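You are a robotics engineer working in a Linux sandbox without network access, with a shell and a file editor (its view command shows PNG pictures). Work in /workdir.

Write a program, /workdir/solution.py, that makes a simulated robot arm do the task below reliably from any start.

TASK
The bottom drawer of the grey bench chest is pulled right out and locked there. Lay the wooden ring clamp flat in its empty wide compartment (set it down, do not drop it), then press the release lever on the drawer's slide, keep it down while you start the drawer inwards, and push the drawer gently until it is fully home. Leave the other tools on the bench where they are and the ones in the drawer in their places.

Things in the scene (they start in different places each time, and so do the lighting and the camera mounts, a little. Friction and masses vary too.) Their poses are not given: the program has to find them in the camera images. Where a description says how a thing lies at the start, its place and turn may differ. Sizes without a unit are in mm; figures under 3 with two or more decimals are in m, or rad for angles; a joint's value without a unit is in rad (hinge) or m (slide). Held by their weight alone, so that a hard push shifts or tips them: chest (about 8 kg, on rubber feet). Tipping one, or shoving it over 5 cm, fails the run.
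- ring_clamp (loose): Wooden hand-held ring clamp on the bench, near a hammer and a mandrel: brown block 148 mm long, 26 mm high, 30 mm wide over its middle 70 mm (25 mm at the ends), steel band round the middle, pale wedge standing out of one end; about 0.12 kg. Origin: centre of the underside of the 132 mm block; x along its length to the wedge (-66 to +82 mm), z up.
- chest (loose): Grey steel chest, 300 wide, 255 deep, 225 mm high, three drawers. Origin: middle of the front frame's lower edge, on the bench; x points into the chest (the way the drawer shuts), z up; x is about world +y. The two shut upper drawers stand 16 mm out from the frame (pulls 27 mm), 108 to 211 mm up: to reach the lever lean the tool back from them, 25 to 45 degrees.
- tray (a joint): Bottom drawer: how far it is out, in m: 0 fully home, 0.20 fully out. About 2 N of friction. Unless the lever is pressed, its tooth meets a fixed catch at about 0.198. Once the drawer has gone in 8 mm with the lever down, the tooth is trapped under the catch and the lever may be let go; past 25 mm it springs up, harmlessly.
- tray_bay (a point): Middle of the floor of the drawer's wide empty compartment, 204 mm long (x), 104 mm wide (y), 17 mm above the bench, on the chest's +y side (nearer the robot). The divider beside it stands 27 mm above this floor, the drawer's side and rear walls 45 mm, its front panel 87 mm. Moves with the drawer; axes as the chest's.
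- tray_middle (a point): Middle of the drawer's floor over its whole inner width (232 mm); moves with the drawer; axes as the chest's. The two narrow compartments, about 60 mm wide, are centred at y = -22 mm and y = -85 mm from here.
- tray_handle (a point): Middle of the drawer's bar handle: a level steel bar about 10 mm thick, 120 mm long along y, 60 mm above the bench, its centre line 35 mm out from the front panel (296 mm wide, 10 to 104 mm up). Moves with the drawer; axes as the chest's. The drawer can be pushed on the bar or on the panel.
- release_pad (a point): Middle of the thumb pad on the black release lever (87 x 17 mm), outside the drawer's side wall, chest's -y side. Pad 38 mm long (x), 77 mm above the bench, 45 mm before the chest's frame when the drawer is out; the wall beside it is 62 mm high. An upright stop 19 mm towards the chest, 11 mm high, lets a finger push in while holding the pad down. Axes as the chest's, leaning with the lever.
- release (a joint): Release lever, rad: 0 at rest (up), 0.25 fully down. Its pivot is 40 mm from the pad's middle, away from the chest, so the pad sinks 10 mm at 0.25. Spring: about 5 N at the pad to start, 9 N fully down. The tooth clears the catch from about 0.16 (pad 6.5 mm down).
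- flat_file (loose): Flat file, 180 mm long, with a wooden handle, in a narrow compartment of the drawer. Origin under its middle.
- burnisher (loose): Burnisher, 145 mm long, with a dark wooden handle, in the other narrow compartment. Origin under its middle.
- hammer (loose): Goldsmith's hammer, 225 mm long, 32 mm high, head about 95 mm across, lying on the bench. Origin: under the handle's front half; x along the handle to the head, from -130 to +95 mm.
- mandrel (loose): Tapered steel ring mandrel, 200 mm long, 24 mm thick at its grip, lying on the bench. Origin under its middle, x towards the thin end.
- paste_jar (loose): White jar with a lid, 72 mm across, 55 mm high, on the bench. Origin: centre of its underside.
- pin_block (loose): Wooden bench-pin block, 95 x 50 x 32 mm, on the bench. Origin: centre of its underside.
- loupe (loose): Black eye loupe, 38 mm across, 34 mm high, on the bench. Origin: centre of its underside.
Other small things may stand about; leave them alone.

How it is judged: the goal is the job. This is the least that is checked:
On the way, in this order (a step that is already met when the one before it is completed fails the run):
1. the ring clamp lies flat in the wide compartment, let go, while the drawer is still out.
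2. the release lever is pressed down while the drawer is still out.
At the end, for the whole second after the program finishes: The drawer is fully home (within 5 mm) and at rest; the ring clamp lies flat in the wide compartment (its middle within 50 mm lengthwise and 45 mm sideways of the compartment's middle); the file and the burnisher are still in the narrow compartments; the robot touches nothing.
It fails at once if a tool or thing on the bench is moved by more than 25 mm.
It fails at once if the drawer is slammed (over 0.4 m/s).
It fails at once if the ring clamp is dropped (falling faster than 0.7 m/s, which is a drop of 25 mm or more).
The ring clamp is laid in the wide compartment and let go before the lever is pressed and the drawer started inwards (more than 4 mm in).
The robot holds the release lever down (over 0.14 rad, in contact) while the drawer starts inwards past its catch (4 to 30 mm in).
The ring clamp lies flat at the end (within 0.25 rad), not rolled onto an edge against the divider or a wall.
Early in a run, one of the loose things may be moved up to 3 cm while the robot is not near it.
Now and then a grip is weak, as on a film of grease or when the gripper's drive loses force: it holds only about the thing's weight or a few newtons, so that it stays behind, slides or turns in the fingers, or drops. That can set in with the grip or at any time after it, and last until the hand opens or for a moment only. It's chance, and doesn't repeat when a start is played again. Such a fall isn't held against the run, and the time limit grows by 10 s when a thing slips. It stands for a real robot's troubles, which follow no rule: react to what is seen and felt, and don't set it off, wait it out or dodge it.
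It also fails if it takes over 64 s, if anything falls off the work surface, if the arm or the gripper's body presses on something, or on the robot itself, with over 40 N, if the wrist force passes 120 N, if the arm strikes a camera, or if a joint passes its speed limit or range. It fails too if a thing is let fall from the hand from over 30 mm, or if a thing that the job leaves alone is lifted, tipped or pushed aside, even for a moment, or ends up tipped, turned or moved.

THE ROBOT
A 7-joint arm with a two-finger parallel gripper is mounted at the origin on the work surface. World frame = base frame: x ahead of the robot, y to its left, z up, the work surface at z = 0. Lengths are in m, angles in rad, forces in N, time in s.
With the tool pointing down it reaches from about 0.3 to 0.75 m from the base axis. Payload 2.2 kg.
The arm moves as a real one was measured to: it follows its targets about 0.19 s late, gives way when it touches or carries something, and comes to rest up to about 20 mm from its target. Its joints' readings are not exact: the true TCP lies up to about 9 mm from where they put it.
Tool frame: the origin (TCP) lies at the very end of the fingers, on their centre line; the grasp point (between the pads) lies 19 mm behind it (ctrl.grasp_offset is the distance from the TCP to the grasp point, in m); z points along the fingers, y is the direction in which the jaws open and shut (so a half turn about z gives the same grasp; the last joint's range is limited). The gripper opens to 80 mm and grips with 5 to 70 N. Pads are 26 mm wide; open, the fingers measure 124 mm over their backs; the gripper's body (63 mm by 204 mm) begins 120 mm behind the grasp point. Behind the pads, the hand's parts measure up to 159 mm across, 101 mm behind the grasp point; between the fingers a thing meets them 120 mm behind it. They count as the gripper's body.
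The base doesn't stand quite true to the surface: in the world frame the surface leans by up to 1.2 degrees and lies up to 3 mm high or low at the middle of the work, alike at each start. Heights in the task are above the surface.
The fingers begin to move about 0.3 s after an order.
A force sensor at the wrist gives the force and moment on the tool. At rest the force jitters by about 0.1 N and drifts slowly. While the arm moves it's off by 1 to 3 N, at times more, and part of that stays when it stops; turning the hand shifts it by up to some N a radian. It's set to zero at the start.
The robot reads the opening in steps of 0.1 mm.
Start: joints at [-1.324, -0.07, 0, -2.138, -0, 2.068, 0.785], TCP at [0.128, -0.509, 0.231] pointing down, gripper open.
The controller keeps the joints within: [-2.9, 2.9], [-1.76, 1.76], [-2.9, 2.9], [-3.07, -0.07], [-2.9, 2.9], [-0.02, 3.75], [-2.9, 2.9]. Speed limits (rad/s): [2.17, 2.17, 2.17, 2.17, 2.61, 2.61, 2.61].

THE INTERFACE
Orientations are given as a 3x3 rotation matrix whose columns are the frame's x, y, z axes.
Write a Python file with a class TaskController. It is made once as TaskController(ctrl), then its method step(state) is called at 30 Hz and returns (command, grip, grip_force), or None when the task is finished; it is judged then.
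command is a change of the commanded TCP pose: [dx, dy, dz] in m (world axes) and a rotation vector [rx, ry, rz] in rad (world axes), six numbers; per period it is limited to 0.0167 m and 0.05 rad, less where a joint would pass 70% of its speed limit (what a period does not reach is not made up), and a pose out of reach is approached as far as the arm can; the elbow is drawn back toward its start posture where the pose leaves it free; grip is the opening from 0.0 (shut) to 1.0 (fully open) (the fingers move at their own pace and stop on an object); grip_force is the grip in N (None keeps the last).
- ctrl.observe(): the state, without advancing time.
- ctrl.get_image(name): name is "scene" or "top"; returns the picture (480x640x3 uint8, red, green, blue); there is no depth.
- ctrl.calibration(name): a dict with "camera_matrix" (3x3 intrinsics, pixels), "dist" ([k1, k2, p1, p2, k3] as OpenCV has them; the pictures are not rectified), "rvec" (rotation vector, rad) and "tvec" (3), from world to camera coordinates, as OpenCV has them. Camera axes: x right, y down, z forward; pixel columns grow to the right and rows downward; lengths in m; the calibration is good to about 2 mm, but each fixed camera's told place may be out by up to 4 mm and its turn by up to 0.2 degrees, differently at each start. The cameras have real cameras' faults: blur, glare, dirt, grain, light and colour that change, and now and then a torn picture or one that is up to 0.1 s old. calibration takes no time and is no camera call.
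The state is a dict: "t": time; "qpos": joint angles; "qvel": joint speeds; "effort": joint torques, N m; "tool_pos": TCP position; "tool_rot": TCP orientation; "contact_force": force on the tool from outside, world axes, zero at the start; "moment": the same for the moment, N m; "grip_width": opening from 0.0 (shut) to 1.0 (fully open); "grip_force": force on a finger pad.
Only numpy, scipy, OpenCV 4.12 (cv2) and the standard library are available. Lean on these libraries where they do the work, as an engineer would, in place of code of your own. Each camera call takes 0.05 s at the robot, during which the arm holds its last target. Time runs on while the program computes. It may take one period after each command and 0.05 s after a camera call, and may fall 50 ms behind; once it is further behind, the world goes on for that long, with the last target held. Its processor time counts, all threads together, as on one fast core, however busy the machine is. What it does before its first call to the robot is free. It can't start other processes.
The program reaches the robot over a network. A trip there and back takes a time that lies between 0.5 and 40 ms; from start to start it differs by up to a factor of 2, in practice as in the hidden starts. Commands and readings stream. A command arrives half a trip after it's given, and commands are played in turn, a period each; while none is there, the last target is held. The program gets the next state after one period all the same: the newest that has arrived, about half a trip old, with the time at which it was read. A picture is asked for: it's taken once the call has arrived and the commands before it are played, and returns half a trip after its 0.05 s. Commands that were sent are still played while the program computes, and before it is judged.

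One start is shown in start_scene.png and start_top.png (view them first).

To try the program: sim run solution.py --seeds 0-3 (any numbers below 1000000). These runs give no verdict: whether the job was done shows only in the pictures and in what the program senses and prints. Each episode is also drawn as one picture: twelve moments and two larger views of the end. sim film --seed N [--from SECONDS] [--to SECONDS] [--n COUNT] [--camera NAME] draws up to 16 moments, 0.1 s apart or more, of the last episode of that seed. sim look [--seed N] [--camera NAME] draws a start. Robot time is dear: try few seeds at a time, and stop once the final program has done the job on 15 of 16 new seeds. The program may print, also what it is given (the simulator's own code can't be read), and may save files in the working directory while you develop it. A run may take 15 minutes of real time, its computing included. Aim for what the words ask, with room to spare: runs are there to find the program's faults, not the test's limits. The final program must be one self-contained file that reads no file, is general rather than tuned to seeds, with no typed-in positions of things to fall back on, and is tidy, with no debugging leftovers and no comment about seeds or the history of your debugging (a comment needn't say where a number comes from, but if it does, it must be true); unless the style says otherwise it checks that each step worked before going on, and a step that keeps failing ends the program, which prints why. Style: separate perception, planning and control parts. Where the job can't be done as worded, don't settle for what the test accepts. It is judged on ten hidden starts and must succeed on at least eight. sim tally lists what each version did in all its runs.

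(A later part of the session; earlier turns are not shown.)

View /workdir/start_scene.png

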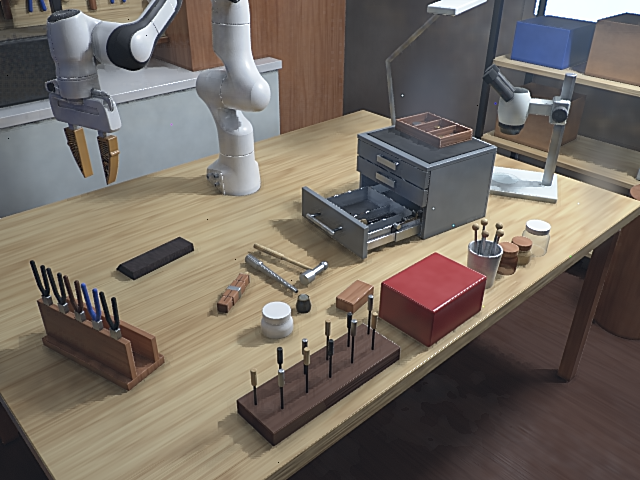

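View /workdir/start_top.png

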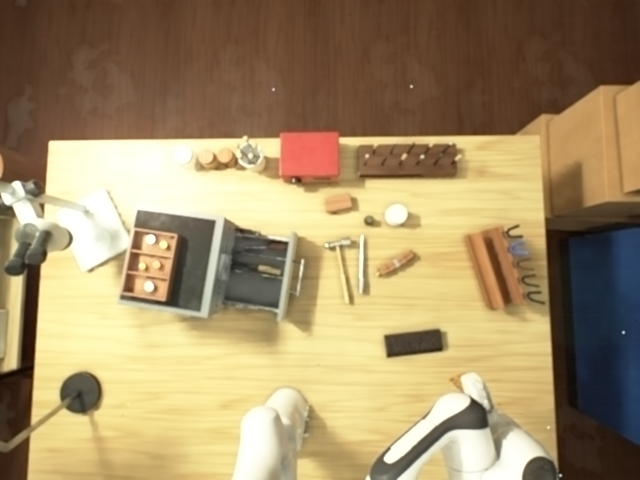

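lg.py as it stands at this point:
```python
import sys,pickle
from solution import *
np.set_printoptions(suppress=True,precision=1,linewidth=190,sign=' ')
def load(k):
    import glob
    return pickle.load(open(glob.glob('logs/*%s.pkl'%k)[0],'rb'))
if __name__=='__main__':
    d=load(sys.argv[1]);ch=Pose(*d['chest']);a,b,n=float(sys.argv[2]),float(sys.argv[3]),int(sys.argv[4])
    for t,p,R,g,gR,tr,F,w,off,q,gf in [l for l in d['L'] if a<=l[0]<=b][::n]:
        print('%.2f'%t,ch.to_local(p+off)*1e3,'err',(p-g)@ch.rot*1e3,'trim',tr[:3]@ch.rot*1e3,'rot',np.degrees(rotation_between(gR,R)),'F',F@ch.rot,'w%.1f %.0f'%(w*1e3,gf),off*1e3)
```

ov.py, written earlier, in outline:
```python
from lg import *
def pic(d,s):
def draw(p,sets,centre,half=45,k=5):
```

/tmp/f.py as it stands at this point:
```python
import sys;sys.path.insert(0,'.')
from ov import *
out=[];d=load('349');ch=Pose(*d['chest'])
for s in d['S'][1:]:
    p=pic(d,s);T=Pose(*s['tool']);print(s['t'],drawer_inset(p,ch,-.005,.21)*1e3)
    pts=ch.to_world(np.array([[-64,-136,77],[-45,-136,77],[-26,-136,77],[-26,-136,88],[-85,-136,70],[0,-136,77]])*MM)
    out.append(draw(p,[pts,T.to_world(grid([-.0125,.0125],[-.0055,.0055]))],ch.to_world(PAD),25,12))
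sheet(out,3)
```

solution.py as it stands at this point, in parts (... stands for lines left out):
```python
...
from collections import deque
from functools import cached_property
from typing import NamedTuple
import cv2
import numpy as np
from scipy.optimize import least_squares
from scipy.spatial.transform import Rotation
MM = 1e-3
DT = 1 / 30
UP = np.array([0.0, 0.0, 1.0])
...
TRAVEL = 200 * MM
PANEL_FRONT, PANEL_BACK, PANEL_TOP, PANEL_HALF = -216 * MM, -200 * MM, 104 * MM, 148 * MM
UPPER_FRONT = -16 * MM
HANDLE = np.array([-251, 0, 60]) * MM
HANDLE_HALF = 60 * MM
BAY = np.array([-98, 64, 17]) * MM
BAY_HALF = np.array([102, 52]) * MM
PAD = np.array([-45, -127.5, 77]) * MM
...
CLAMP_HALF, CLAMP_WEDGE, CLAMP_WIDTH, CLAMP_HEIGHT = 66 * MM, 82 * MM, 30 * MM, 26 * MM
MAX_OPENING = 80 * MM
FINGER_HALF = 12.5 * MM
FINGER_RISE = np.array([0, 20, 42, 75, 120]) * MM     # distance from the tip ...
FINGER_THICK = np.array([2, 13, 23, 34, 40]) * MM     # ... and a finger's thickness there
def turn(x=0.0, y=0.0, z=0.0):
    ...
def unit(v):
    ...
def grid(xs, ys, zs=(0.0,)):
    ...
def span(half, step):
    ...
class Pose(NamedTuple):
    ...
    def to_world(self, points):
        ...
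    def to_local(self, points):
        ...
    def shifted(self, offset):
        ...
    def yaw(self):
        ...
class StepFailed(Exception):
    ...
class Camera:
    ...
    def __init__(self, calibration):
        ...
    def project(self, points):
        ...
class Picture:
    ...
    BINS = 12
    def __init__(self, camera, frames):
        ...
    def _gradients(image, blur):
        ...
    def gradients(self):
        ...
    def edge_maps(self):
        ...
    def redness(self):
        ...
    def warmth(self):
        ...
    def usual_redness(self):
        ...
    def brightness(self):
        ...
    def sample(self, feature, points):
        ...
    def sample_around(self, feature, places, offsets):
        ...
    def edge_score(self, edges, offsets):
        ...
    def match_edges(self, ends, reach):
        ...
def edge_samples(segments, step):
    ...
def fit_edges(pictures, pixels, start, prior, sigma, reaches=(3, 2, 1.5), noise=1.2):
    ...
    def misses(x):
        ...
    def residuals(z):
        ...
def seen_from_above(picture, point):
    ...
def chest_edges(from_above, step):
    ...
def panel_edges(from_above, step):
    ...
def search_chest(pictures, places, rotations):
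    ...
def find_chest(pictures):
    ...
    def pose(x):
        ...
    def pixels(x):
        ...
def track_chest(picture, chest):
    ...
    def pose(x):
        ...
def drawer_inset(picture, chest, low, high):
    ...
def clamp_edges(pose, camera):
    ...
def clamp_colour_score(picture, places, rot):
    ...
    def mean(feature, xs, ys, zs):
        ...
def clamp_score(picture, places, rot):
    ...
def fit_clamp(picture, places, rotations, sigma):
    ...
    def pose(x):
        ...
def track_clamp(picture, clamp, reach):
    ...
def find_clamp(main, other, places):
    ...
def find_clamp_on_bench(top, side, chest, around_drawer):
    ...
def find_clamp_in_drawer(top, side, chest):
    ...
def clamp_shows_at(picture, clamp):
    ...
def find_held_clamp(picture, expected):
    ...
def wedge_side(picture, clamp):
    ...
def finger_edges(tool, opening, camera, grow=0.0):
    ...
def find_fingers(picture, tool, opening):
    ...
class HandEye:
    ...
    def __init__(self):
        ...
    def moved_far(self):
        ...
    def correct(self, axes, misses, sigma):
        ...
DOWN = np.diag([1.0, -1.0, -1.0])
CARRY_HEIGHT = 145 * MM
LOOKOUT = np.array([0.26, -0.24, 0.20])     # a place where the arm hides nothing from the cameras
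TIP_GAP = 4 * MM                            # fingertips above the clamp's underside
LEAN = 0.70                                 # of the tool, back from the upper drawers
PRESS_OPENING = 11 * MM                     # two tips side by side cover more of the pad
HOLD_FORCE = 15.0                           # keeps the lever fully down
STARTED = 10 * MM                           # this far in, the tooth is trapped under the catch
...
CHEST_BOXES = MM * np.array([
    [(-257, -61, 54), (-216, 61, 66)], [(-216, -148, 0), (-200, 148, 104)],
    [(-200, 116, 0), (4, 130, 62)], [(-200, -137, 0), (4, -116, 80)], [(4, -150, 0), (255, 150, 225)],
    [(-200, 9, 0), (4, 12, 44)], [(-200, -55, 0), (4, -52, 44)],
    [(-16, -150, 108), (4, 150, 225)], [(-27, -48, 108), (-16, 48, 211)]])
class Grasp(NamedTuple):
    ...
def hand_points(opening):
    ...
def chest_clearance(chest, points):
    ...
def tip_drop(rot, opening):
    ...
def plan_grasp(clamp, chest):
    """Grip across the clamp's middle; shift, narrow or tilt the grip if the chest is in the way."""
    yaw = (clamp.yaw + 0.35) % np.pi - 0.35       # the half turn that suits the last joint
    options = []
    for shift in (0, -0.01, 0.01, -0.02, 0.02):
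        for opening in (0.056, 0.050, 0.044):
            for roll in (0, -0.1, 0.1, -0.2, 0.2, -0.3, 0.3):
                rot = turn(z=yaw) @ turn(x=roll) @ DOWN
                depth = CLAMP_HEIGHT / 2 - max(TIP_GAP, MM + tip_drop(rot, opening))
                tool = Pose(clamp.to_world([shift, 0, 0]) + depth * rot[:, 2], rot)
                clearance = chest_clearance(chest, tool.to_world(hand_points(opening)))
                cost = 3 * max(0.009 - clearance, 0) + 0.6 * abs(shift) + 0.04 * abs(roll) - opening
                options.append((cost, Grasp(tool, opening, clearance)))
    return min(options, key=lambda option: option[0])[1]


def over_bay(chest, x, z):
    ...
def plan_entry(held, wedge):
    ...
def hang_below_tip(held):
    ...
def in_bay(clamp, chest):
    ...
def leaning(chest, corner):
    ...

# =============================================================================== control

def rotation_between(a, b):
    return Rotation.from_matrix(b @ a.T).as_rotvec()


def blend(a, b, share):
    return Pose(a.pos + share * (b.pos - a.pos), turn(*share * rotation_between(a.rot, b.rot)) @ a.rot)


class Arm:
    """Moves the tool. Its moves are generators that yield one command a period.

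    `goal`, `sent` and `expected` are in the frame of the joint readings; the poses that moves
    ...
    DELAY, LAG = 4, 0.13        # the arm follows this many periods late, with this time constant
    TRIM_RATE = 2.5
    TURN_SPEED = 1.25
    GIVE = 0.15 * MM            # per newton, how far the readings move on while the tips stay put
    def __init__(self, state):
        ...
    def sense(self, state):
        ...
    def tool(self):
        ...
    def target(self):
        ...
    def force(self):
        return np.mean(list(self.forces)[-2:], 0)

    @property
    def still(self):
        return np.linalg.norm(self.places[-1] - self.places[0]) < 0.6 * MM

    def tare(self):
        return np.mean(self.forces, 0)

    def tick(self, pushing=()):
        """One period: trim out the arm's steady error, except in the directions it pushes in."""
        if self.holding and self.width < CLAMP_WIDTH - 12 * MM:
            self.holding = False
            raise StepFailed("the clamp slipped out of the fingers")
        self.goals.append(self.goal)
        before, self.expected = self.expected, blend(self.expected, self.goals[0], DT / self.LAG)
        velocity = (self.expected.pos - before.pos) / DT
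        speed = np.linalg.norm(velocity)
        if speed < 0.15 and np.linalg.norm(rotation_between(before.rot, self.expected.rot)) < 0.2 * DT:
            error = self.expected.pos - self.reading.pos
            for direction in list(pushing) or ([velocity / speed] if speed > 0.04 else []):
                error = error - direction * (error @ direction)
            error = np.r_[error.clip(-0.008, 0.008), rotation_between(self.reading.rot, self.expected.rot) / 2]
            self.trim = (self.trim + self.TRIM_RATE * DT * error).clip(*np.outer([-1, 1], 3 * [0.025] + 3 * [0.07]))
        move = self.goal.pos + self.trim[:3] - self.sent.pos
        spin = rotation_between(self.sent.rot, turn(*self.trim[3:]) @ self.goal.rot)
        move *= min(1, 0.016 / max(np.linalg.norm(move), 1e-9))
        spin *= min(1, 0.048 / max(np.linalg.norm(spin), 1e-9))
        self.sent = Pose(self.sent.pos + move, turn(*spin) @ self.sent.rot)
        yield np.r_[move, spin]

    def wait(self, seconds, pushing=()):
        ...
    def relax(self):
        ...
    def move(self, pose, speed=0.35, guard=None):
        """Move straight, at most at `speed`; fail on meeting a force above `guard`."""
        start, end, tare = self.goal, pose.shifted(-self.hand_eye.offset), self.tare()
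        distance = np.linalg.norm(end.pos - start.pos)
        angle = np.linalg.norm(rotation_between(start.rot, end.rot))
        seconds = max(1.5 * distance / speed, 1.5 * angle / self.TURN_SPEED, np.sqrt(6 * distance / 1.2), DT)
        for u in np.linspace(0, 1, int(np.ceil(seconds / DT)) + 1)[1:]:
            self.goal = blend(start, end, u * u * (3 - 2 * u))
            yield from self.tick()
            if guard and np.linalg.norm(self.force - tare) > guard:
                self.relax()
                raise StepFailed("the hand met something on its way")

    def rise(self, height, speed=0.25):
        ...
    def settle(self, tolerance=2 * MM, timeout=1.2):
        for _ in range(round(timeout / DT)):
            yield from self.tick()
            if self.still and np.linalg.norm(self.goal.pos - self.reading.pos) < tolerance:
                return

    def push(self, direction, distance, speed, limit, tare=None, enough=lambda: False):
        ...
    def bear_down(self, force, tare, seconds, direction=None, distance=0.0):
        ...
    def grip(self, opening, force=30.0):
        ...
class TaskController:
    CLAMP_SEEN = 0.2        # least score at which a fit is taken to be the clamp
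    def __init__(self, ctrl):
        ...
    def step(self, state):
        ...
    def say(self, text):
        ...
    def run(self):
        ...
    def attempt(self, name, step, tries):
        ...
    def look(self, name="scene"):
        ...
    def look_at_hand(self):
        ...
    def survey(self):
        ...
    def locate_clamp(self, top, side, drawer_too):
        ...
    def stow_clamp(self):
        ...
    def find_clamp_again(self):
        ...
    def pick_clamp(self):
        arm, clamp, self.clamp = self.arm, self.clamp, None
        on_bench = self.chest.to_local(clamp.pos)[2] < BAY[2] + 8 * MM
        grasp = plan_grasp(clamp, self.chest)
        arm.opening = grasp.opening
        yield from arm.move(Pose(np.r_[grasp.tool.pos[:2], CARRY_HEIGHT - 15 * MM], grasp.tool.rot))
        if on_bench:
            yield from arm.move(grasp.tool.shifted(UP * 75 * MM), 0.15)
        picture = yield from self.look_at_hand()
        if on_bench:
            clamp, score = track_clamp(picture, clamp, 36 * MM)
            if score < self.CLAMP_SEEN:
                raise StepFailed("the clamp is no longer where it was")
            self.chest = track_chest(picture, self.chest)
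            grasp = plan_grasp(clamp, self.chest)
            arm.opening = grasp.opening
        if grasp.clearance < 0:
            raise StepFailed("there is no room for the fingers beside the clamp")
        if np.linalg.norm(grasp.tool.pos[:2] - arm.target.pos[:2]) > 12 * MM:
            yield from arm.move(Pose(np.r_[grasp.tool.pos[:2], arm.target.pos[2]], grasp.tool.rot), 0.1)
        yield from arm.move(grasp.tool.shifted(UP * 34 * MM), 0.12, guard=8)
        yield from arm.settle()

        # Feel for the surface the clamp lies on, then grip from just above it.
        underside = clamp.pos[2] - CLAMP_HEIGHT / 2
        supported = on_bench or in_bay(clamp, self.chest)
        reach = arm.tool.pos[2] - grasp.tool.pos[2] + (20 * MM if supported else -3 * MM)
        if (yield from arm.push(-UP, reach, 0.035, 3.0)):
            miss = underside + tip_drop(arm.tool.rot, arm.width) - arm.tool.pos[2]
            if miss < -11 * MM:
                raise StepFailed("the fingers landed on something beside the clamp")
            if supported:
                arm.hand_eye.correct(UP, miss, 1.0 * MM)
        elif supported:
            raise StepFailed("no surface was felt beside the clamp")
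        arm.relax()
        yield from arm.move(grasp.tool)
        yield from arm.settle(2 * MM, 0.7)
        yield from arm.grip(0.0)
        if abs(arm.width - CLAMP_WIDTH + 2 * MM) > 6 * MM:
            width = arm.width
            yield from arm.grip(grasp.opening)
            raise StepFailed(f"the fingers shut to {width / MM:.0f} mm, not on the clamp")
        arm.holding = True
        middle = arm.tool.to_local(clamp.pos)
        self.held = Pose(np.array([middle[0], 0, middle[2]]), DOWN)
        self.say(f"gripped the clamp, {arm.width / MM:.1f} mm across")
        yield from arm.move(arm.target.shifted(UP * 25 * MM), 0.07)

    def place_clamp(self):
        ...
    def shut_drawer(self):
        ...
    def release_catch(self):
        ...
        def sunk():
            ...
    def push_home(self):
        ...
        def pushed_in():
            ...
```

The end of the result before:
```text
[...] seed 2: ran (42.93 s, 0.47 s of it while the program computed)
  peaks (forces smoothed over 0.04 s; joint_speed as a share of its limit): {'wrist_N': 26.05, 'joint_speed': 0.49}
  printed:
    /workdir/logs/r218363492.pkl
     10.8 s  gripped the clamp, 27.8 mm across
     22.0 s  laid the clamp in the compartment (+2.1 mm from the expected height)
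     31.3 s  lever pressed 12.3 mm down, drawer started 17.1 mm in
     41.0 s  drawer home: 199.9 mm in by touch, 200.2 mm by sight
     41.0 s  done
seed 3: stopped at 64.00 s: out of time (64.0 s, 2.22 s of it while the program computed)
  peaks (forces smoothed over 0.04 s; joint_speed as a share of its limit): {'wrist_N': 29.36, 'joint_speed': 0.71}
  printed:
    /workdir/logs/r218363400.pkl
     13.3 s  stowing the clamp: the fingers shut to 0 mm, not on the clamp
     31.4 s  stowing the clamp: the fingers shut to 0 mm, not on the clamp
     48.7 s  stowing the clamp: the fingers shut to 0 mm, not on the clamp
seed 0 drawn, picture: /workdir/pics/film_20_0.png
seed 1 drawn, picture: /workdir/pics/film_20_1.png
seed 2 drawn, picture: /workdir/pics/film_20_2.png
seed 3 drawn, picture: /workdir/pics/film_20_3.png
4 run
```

```bash
cd /workdir; python3 lg.py 400 3 20 10 | sed 's/trim \[[^]]*\]//'; cat > /tmp/f.py <<'E'
import sys;sys.path.insert(0,'.')
from ov import *
out=[];d=load('400');ch=Pose(*d['chest']);print(ch)
for s in d['S'][:6]:
    out.append(s['img'][...,::-1]);print(s['t'],s['name'])
sheet(out,3)
E
python3 /tmp/f.py
```

View /tmp/a.png

View /workdir/pics/film_20_2.png

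```text
3.00 [-437.7  115.7  171.9] err [-58.7  98.7  22.7]  rot [  0.3   1.   30.1] F [-1.2 -0.  -0.7] w56.0 0 [ 0.  0.  0.]
3.33 [-435.7   93.3  182.2] err [-92.7 128.   44.2]  rot [ 0.3 -2.4 39.9] F [-2.9  0.6 -0.4] w56.0 0 [ 0.  0.  0.]
3.67 [-402.    50.8  183.6] err [-75.9 109.7  50.9]  rot [ 0.8 -4.5 36.7] F [-1.5 -0.3  0.1] w56.0 0 [ 0.  0.  0.]
4.00 [-393.7   43.3  169.3] err [-68.  102.9  62.2]  rot [-0.9 -1.2 31.8] F [-2.   0.   0.6] w56.0 0 [ 0.  0.  0.]
4.33 [-389.9   40.9  136.4] err [-64.2 100.5  54.8]  rot [-0.2 -0.4 27.6] F [-2.6  0.5 -1.1] w56.0 0 [ 0.  0.  0.]
4.67 [-387.3   35.7  121. ] err [-61.6  95.3  39.4]  rot [-0.7  0.5 27.4] F [-1.6  0.2 -0.1] w56.0 0 [ 0.  0.  0.]
5.00 [-381.    28.1  116.9] err [-55.3  87.6  35.4]  rot [-0.5 -0.  27.4] F [-1.9  0.5 -0.6] w56.0 0 [ 0.  0.  0.]
5.33 [-374.4   22.2  110.4] err [-48.8  81.7  28.9]  rot [-0.4 -0.1 27.4] F [-1.5 -0.  -0.2] w56.0 0 [ 0.  0.  0.]
6.01 [-372.3   20.5  102.1] err [-42.2  93.6  21. ]  rot [-0.2  0.3 27. ] F [-1.7  0.5 -0.2] w56.0 0 [ 2.2  2.1 -0.4]
6.34 [-379.7    5.1   99. ] err [-46.   84.3  30.7]  rot [-0.2 -0.3 27. ] F [-1.8  0.1 -0.3] w56.0 0 [ 2.2  2.1 -0.4]
6.67 [-378.     3.2   78. ] err [-44.3  82.4  37.5]  rot [  0.9   0.1  26.5] F [-1.2  0.3 -0.1] w56.0 0 [ 2.2  2.1 -0.4]
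7.01 [-377.3    5.9   58.8] err [-43.5  85.   18.3]  rot [  0.9   0.9  26.4] F [-1.8  0.2 -0.4] w56.0 0 [ 2.2  2.1 -0.4]
7.34 [-378.5    3.4   58.1] err [-44.7  82.6  17.6]  rot [  0.6   0.6  26.4] F [-1.9  0.4 -0.3] w56.0 0 [ 2.2  2.1 -0.4]
7.67 [-379.3    2.    58.3] err [-45.5  81.2  17.8]  rot [  0.3   0.4  26.4] F [-1.8  0.3 -0.2] w56.0 0 [ 2.2  2.1 -0.4]
8.01 [-379.9    1.2   58.3] err [-46.1  80.4  22.5]  rot [  0.2   0.2  26.5] F [-1.8  0.3 -0.4] w56.0 0 [ 2.2  2.1 -0.4]
8.34 [-378.2    0.5   51.4] err [-44.4  79.6  27.2]  rot [  0.1   0.   26.5] F [-2.1  0.3 -0.1] w56.0 0 [ 2.2  2.1 -0.4]
8.68 [-376.7    1.1   39.2] err [-42.9  80.3  26.7]  rot [-0.2  0.2 26.6] F [-1.6  0.2 -0.1] w56.0 0 [ 2.2  2.1 -0.4]
9.01 [-377.2    1.5   27.6] err [-43.4  80.6  26.7]  rot [-0.2  0.1 26.5] F [-1.9 -0.1 -0.4] w56.0 0 [ 2.2  2.1 -0.4]
9.34 [-377.1    2.    15.9] err [-43.3  81.   26.7]  rot [-0.1  0.  26.5] F [-1.8  0.7 -0.2] w56.0 0 [ 2.2  2.1 -0.4]
9.68 [-374.9    1.6    5.5] err [-41.1  80.7  27.9]  rot [ 0.1 -0.2 26.5] F [-1.   0.2  1.1] w56.0 1 [ 2.2  2.1 -0.4]
10.01 [-387.3   17.     4.8] err [-29.   46.9   0.5]  rot [-0.4 -0.1 27.1] F [ 1.6 -3.8 -1.6] w56.0 1 [ 1.6  2.6 -1. ]
10.34 [-407.    39.4   17.7] err [-72.1 116.4  11.3]  rot [-0.7 -0.7 26.7] F [-2.8  1.6 -0.4] w56.0 0 [ 1.6  2.6 -1. ]
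10.68 [-380.8   -3.2   22.2] err [-47.   75.9  15.7]  rot [-1.1 -1.9 27.5] F [-1.2 -0.4 -0.5] w56.0 0 [ 1.6  2.6 -1. ]
11.01 [-380.3   -2.2   21.6] err [-46.5  76.9  15.1]  rot [-0.5 -1.4 27.4] F [-1.7  0.1 -0.3] w56.0 0 [ 1.6  2.6 -1. ]
11.34 [-380.8   -3.1   21.5] err [-47.  76.  15.]  rot [-0.1 -0.9 27.4] F [-1.8  0.3 -0.4] w56.0 0 [ 1.6  2.6 -1. ]
11.68 [-380.5   -3.3   20.9] err [-46.7  75.8  14.4]  rot [ 0.1 -0.5 27.4] F [-1.8  0.5 -0.4] w39.5 0 [ 1.6  2.6 -1. ]
12.01 [-380.4   -3.5   20.4] err [-46.6  75.6  13.9]  rot [ 0.2 -0.3 27.5] F [-1.7  0.3 -0.5] w6.5 0 [ 1.6  2.6 -1. ]
12.34 [-380.3   -3.6   20. ] err [-46.5  75.5  13.5]  rot [ 0.2 -0.1 27.5] F [-1.8  0.4 -0.5] w0.4 0 [ 1.6  2.6 -1. ]
12.68 [-380.3   -3.7   19.8] err [-46.5  75.4  13.3]  rot [ 0.1 -0.1 27.5] F [-1.7  0.3 -0.5] w7.4 0 [ 1.6  2.6 -1. ]
13.01 [-380.3   -3.8   19.6] err [-46.5  75.3  13.1]  rot [ 0.1 -0.  27.5] F [-1.7  0.4 -0.4] w40.0 0 [ 1.6  2.6 -1. ]
13.34 [-380.4   -3.8   19.5] err [-0.   0.  -0.2]  rot [  0.1   0.   27.5] F [-1.7  0.5 -0.4] w55.9 0 [ 1.6  2.6 -1. ]
13.68 [-412.8   36.7   28.7] err [-32.4  40.6 -15.7]  rot [-1.   1.5 26.9] F [-2.3  1.3 -1. ] w56.0 0 [ 1.6  2.6 -1. ]
14.01 [-442.2   74.    66. ] err [-61.8  78.  -25. ]  rot [-0.9  1.3 26.3] F [-2.   0.8 -0.4] w56.0 0 [ 1.6  2.6 -1. ]
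14.34 [-436.5   71.9  113.4] err [-56.3  76.  -20.4]  rot [-0.7  0.4 27.5] F [-1.7  0.  -0.6] w56.0 0 [ 1.6  2.6 -1. ]
14.68 [-436.1   71.8  150.4] err [-55.8  75.1   2.5]  rot [-0.2 -0.3 27.7] F [-2.   0.3 -0.1] w56.0 0 [ 1.6  2.6 -1. ]
15.01 [-435.3   73.5  158.3] err [-55.   54.2   5.7]  rot [ 0.2 -0.5 34.7] F [-2.1  0.1 -0.7] w56.0 0 [ 1.6  2.6 -1. ]
15.34 [-426.4  103.6  168.6] err [-46.1  38.    6.5]  rot [ 3.1 -1.7 41.6] F [-1.7  0.4 -0.8] w56.0 0 [ 1.6  2.6 -1. ]
15.68 [-414.4  126.7  189.6] err [-34.1   2.7  15.3]  rot [ 4.3 -7.2 51.8] F [-1.3 -0.9 -0.8] w56.0 0 [ 1.6  2.6 -1. ]
16.01 [-453.3  228.5  196.7] err [-73.   44.8  10.1]  rot [ 2.4 -1.6 58.9] F [-2.9  0.8 -1.5] w56.0 0 [ 1.6  2.6 -1. ]
16.34 [-469.8  345.2  226.7] err [-89.4 111.9  29.8]  rot [ 1.7 -2.3 58.6] F [-2.6  1.4 -0.2] w56.0 0 [ 1.6  2.6 -1. ]
16.68 [-440.4  429.5  234. ] err [-60.1 168.   31.3]  rot [ 1.6 -3.  55.8] F [-1.5  1.9  0.4] w56.0 0 [ 1.6  2.6 -1. ]
17.01 [-416.5  467.6  230. ] err [-36.1 203.2  26.7]  rot [ 0.4 -3.2 51. ] F [-0.9  2.1 -0.2] w56.0 0 [ 1.6  2.6 -1. ]
17.34 [-415.6  468.7  229.5] err [-35.3 204.3  26.2]  rot [ 0.3 -3.2 50.8] F [-1.3  1.3 -0.3] w56.0 0 [ 1.6  2.6 -1. ]
17.68 [-416.1  469.6  230. ] err [-35.7 205.2  26.7]  rot [ 0.5 -2.6 50.8] F [-1.6  1.3 -0.2] w56.0 0 [ 1.6  2.6 -1. ]
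18.01 [-416.6  470.7  231.1] err [-36.3 206.3  27.8]  rot [ 0.9 -1.8 50.9] F [-1.4  1.3 -0.3] w56.0 0 [ 1.6  2.6 -1. ]
19.33 [-416.9  470.3  231.4] err [-39.5 227.3  32.4]  rot [ 0.9 -1.6 44.8] F [-1.7  1.9 -0.2] w56.0 0 [ 1.6  2.6 -1. ]
19.67 [-410.9  442.5  230.1] err [-40.8 253.8  42.4]  rot [ 1.5 -1.3 36.9] F [-1.2  1.8  0.2] w56.0 0 [ 1.6  2.6 -1. ]
20.00 [-399.7  382.1  218.4] err [-39.5 266.5  45.7]  rot [ 3.  -0.7 33. ] F [-1.4  1.8  0.1] w56.0 0 [ 1.6  2.6 -1. ]
Pose(pos=array([ 0.5,  0.1, -0. ]), rot=array([[-0., -1., -0.],
       [ 1., -0., -0.],
       [ 0., -0.,  1.]]))
0.025 top
0.025 scene
5.5 scene
18.0417 top
18.0417 scene
22.9667 scene
```

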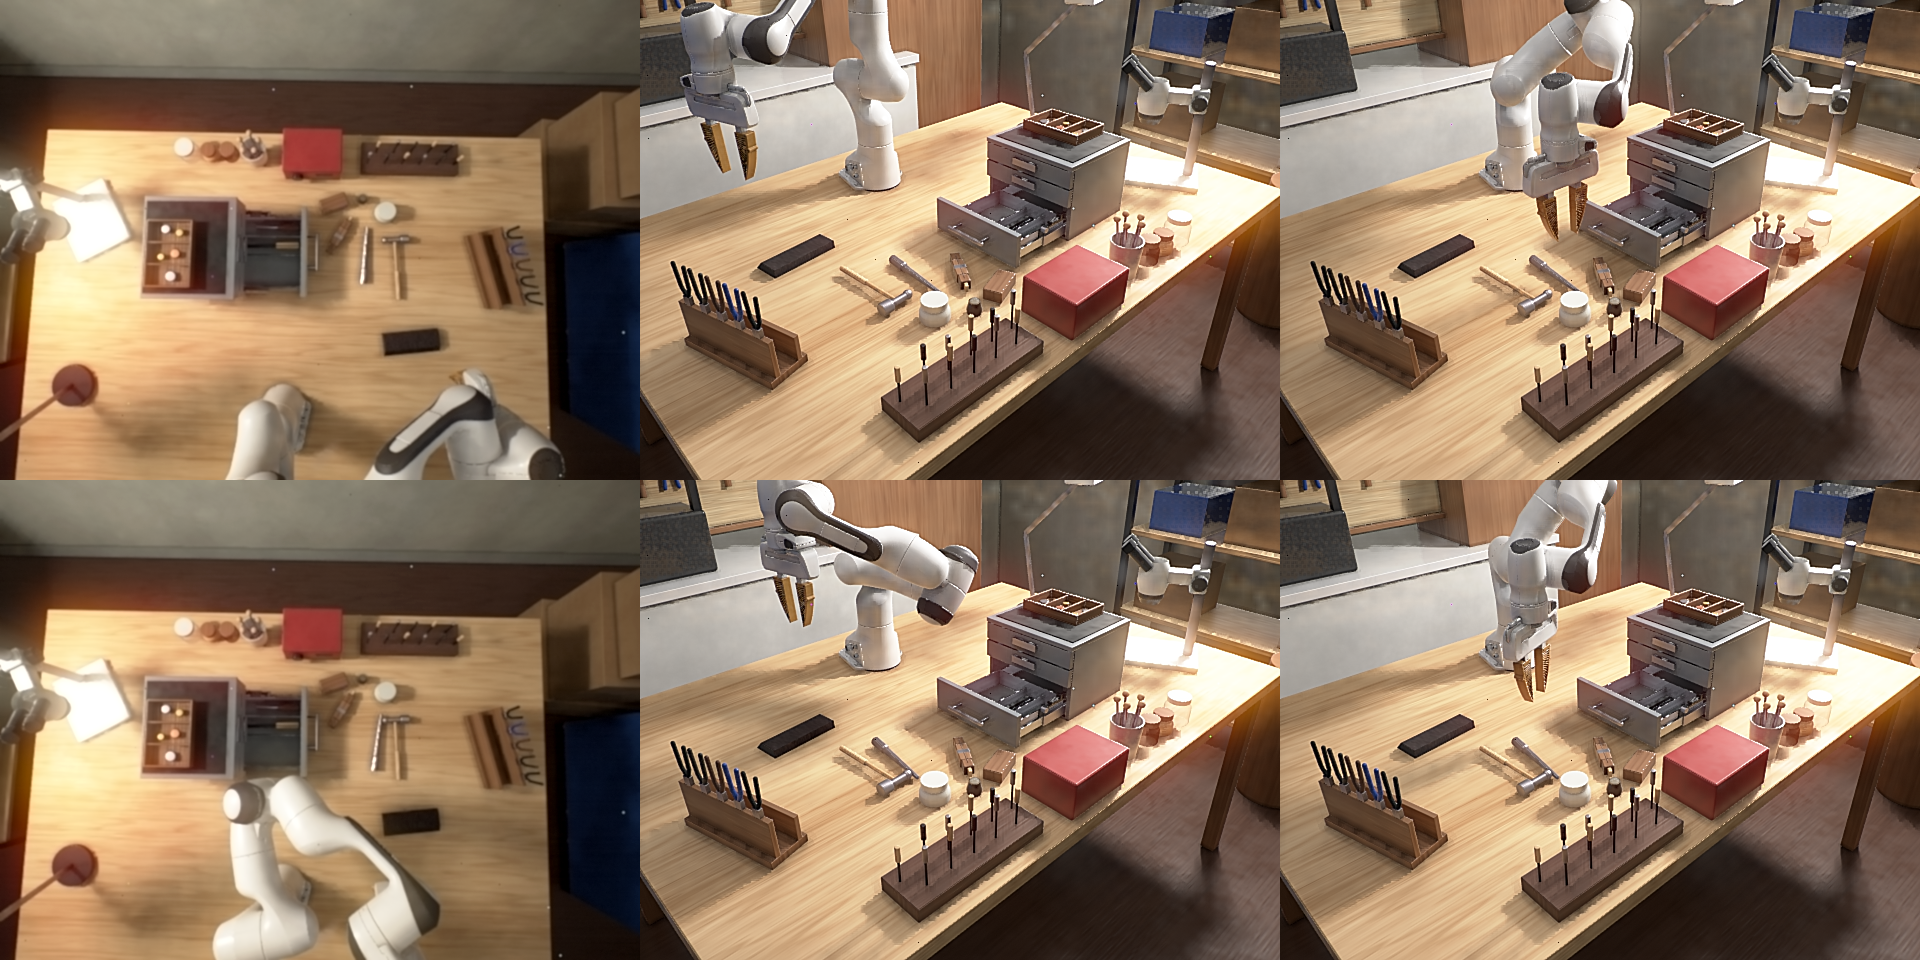

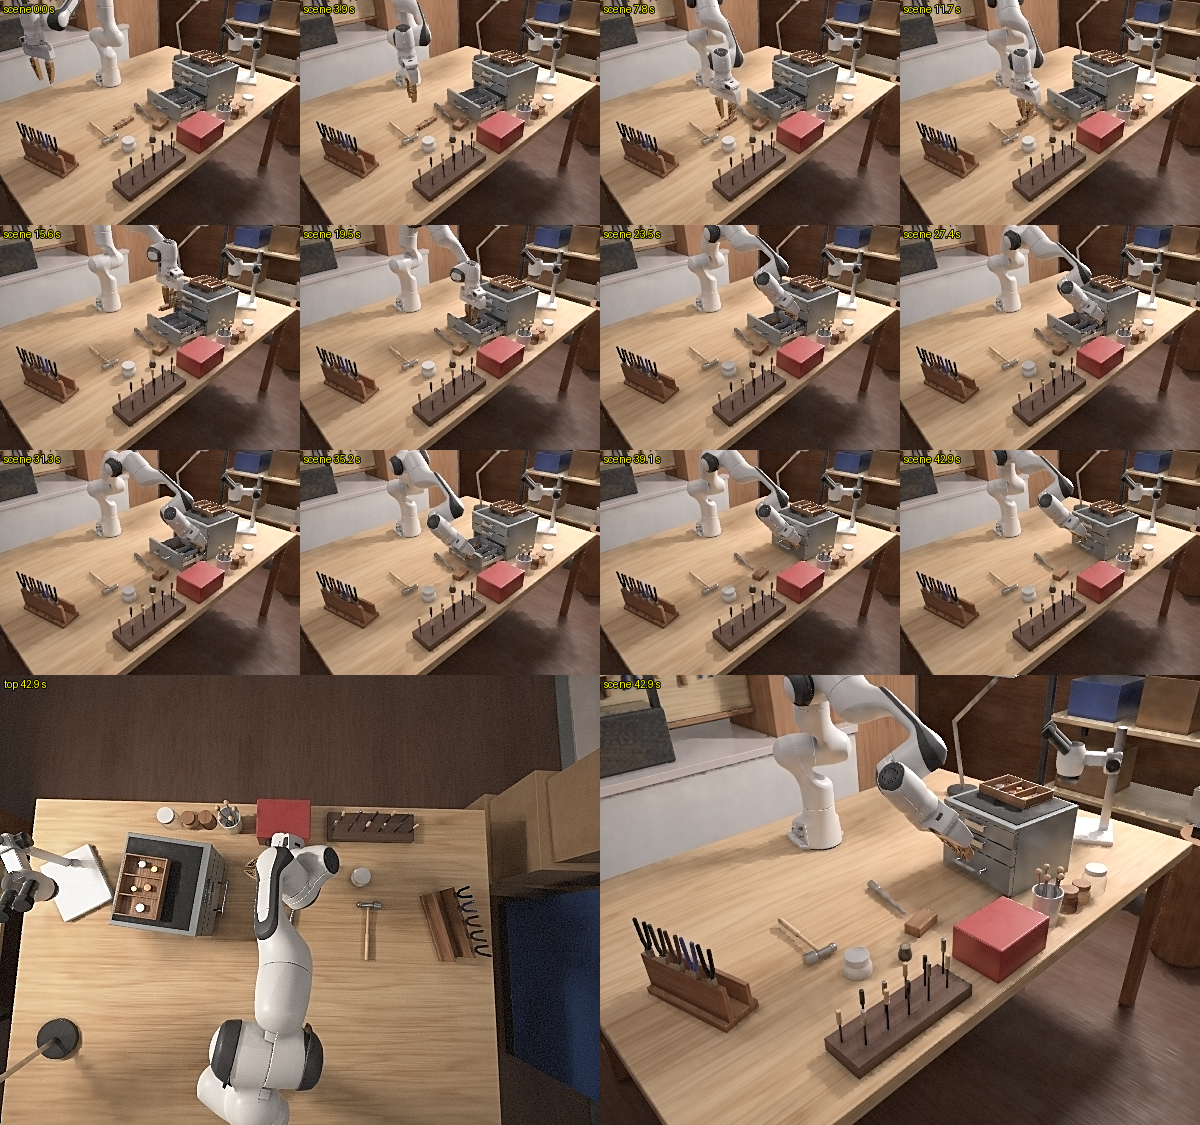

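```bash
cd /workdir; python3 - <<'E'
s=open('solution.py').read()
s=s.replace('''def blend(a, b, share):
    return Pose(a.pos + share * (b.pos - a.pos), turn(*share * rotation_between(a.rot, b.rot)) @ a.rot)
''','''def wrist_turn(a, b):
    """Yaw from tool pose a to b, the way round that keeps the last joint within its range."""
    return (b.yaw + 2.5) % (2 * np.pi) - (a.yaw + 2.5) % (2 * np.pi)


def blend(a, b, share):
    yaw = wrist_turn(a, b)
    tilt = rotation_between(a.rot, turn(z=-yaw) @ b.rot)
    return Pose(a.pos + share * (b.pos - a.pos), turn(z=share * yaw) @ turn(*share * tilt) @ a.rot)
''')
s=s.replace("angle = np.linalg.norm(rotation_between(start.rot, end.rot))","angle = max(np.linalg.norm(rotation_between(start.rot, end.rot)), abs(wrist_turn(start, end)))")
s=s.replace("yaw = (clamp.yaw + 0.35) % np.pi - 0.35 ","yaw = (clamp.yaw + 0.65) % np.pi - 0.65 ")
s=s.replace('''        velocity = (self.expected.pos - before.pos) / DT
''','''        if not pushing and (np.linalg.norm(self.expected.pos - self.reading.pos) > 0.06
                            or np.linalg.norm(rotation_between(self.reading.rot, self.expected.rot)) > 0.3):
            self.goal = self.sent = self.reading
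            self.trim = np.zeros(6)
            raise StepFailed("the arm doesn't follow its target")
        velocity = (self.expected.pos - before.pos) / DT
''')
s=s.replace('''        yield from arm.move(grasp.tool.shifted(UP * 34 * MM), 0.12, guard=8)
        yield from arm.settle()
''','''        yield from arm.move(grasp.tool.shifted(UP * 34 * MM), 0.12, guard=8)
        if not (yield from arm.settle(2 * MM, 1.5)) and arm.miss > 6 * MM:
            raise StepFailed("the hand doesn't come to rest over the clamp")
''')
s=s.replace('''            if self.still and np.linalg.norm(self.goal.pos - self.reading.pos) < tolerance:
                return
''','''            if self.still and self.miss < tolerance:
                return
''').replace("        if not (yield from arm.settle(2 * MM, 1.5)) and arm.miss > 6 * MM:","        yield from arm.settle(2 * MM, 1.5)\n        if arm.miss > 6 * MM:")
s=s.replace('''    def tare(self):''','''    @property
    def miss(self):
        return np.linalg.norm(self.goal.pos - self.reading.pos)

    def tare(self):''')
open('solution.py','w').write(s)
E
cat solution.py devtail.py > dev.py; sim run dev.py --seeds 3-10 | grep -v drawn
```

```text
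seed 3: ran (42.23 s, 0.7 s of it while the program computed)
  peaks (forces smoothed over 0.04 s; joint_speed as a share of its limit): {'wrist_N': 27.24, 'joint_speed': 0.52}
  printed:
    /workdir/logs/r218653053.pkl
     10.9 s  gripped the clamp, 27.9 mm across
     22.3 s  laid the clamp in the compartment (+0.4 mm from the expected height)
     30.6 s  lever pressed 11.3 mm down, drawer started 18.9 mm in
     40.4 s  drawer home: 201.7 mm in by touch, 200.8 mm by sight
     40.4 s  done
seed 4: ran (43.1 s, 0.61 s of it while the program computed)
  peaks (forces smoothed over 0.04 s; joint_speed as a share of its limit): {'wrist_N': 25.48, 'joint_speed': 0.61}
  printed:
    /workdir/logs/r218652615.pkl
     10.5 s  gripped the clamp, 27.8 mm across
     22.0 s  laid the clamp in the compartment (+2.5 mm from the expected height)
     31.4 s  lever pressed 11.9 mm down, drawer started 17.5 mm in
     41.2 s  drawer home: 201.2 mm in by touch, 200.3 mm by sight
     41.2 s  done
seed 5: ran (42.7 s, 0.61 s of it while the program computed)
  peaks (forces smoothed over 0.04 s; joint_speed as a share of its limit): {'wrist_N': 25.32, 'joint_speed': 0.52}
  printed:
    /workdir/logs/r218653297.pkl
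     11.7 s  gripped the clamp, 27.8 mm across
     22.6 s  laid the clamp in the compartment (+0.4 mm from the expected height)
     31.1 s  lever pressed 11.1 mm down, drawer started 18.1 mm in
     40.8 s  drawer home: 199.0 mm in by touch, 201.4 mm by sight
     40.8 s  done
seed 6: ran (42.48 s, 0.6 s of it while the program computed)
  peaks (forces smoothed over 0.04 s; joint_speed as a share of its limit): {'wrist_N': 23.83, 'joint_speed': 0.64}
  printed:
    /workdir/logs/r218652745.pkl
     11.0 s  gripped the clamp, 28.7 mm across
     22.0 s  laid the clamp in the compartment (+0.9 mm from the expected height)
     30.9 s  lever pressed 10.8 mm down, drawer started 18.6 mm in
     40.6 s  drawer home: 200.4 mm in by touch, 207.1 mm by sight
     40.6 s  done
seed 7: ran (45.13 s, 0.8 s of it while the program computed)
  peaks (forces smoothed over 0.04 s; joint_speed as a share of its limit): {'wrist_N': 19.26, 'joint_speed': 0.56}
  printed:
    /workdir/logs/r218765326.pkl
     12.5 s  gripped the clamp, 27.8 mm across
     24.5 s  laid the clamp in the compartment (+3.8 mm from the expected height)
     33.5 s  lever pressed 14.5 mm down, drawer started 17.1 mm in
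     43.3 s  drawer home: 201.2 mm in by touch, 201.6 mm by sight
     43.3 s  done
seed 8: ran (57.33 s, 0.76 s of it while the program computed)
  peaks (forces smoothed over 0.04 s; joint_speed as a share of its limit): {'wrist_N': 32.01, 'joint_speed': 0.47}
  printed:
    /workdir/logs/r218768345.pkl
      9.8 s  gripped the clamp, 27.9 mm across
     22.9 s  laid the clamp in the compartment (+2.5 mm from the expected height)
     31.3 s  lever pressed 14.2 mm down, drawer started 18.7 mm in
     37.6 s  shutting the drawer: the drawer stopped 199 mm short
     45.7 s  lever pressed 11.4 mm down, drawer started 21.7 mm in
     55.4 s  drawer home: 197.5 mm in by touch, 198.7 mm by sight
     55.4 s  done
seed 9: ran (56.73 s, 0.68 s of it while the program computed)
  peaks (forces smoothed over 0.04 s; joint_speed as a share of its limit): {'wrist_N': 24.53, 'joint_speed': 0.53}
  printed:
    /workdir/logs/r218770701.pkl
     10.4 s  gripped the clamp, 28.0 mm across
     21.5 s  laid the clamp in the compartment (-1.3 mm from the expected height)
     30.2 s  lever pressed 13.2 mm down, drawer started 16.7 mm in
     36.5 s  shutting the drawer: the drawer stopped 200 mm short
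     45.0 s  lever pressed 11.7 mm down, drawer started 16.6 mm in
     54.9 s  drawer home: 199.9 mm in by touch, 200.6 mm by sight
     54.9 s  done
seed 10: ran (43.92 s, 0.84 s of it while the program computed)
  peaks (forces smoothed over 0.04 s; joint_speed as a share of its limit): {'wrist_N': 24.75, 'joint_speed': 0.57}
  printed:
    /workdir/logs/r218771457.pkl
      8.9 s  gripped the clamp, 27.9 mm across
     22.9 s  laid the clamp in the compartment (+8.5 mm from the expected height)
     32.0 s  lever pressed 14.1 mm down, drawer started 17.4 mm in
     42.0 s  drawer home: 203.0 mm in by touch, 202.0 mm by sight
     42.0 s  done
8 run
```

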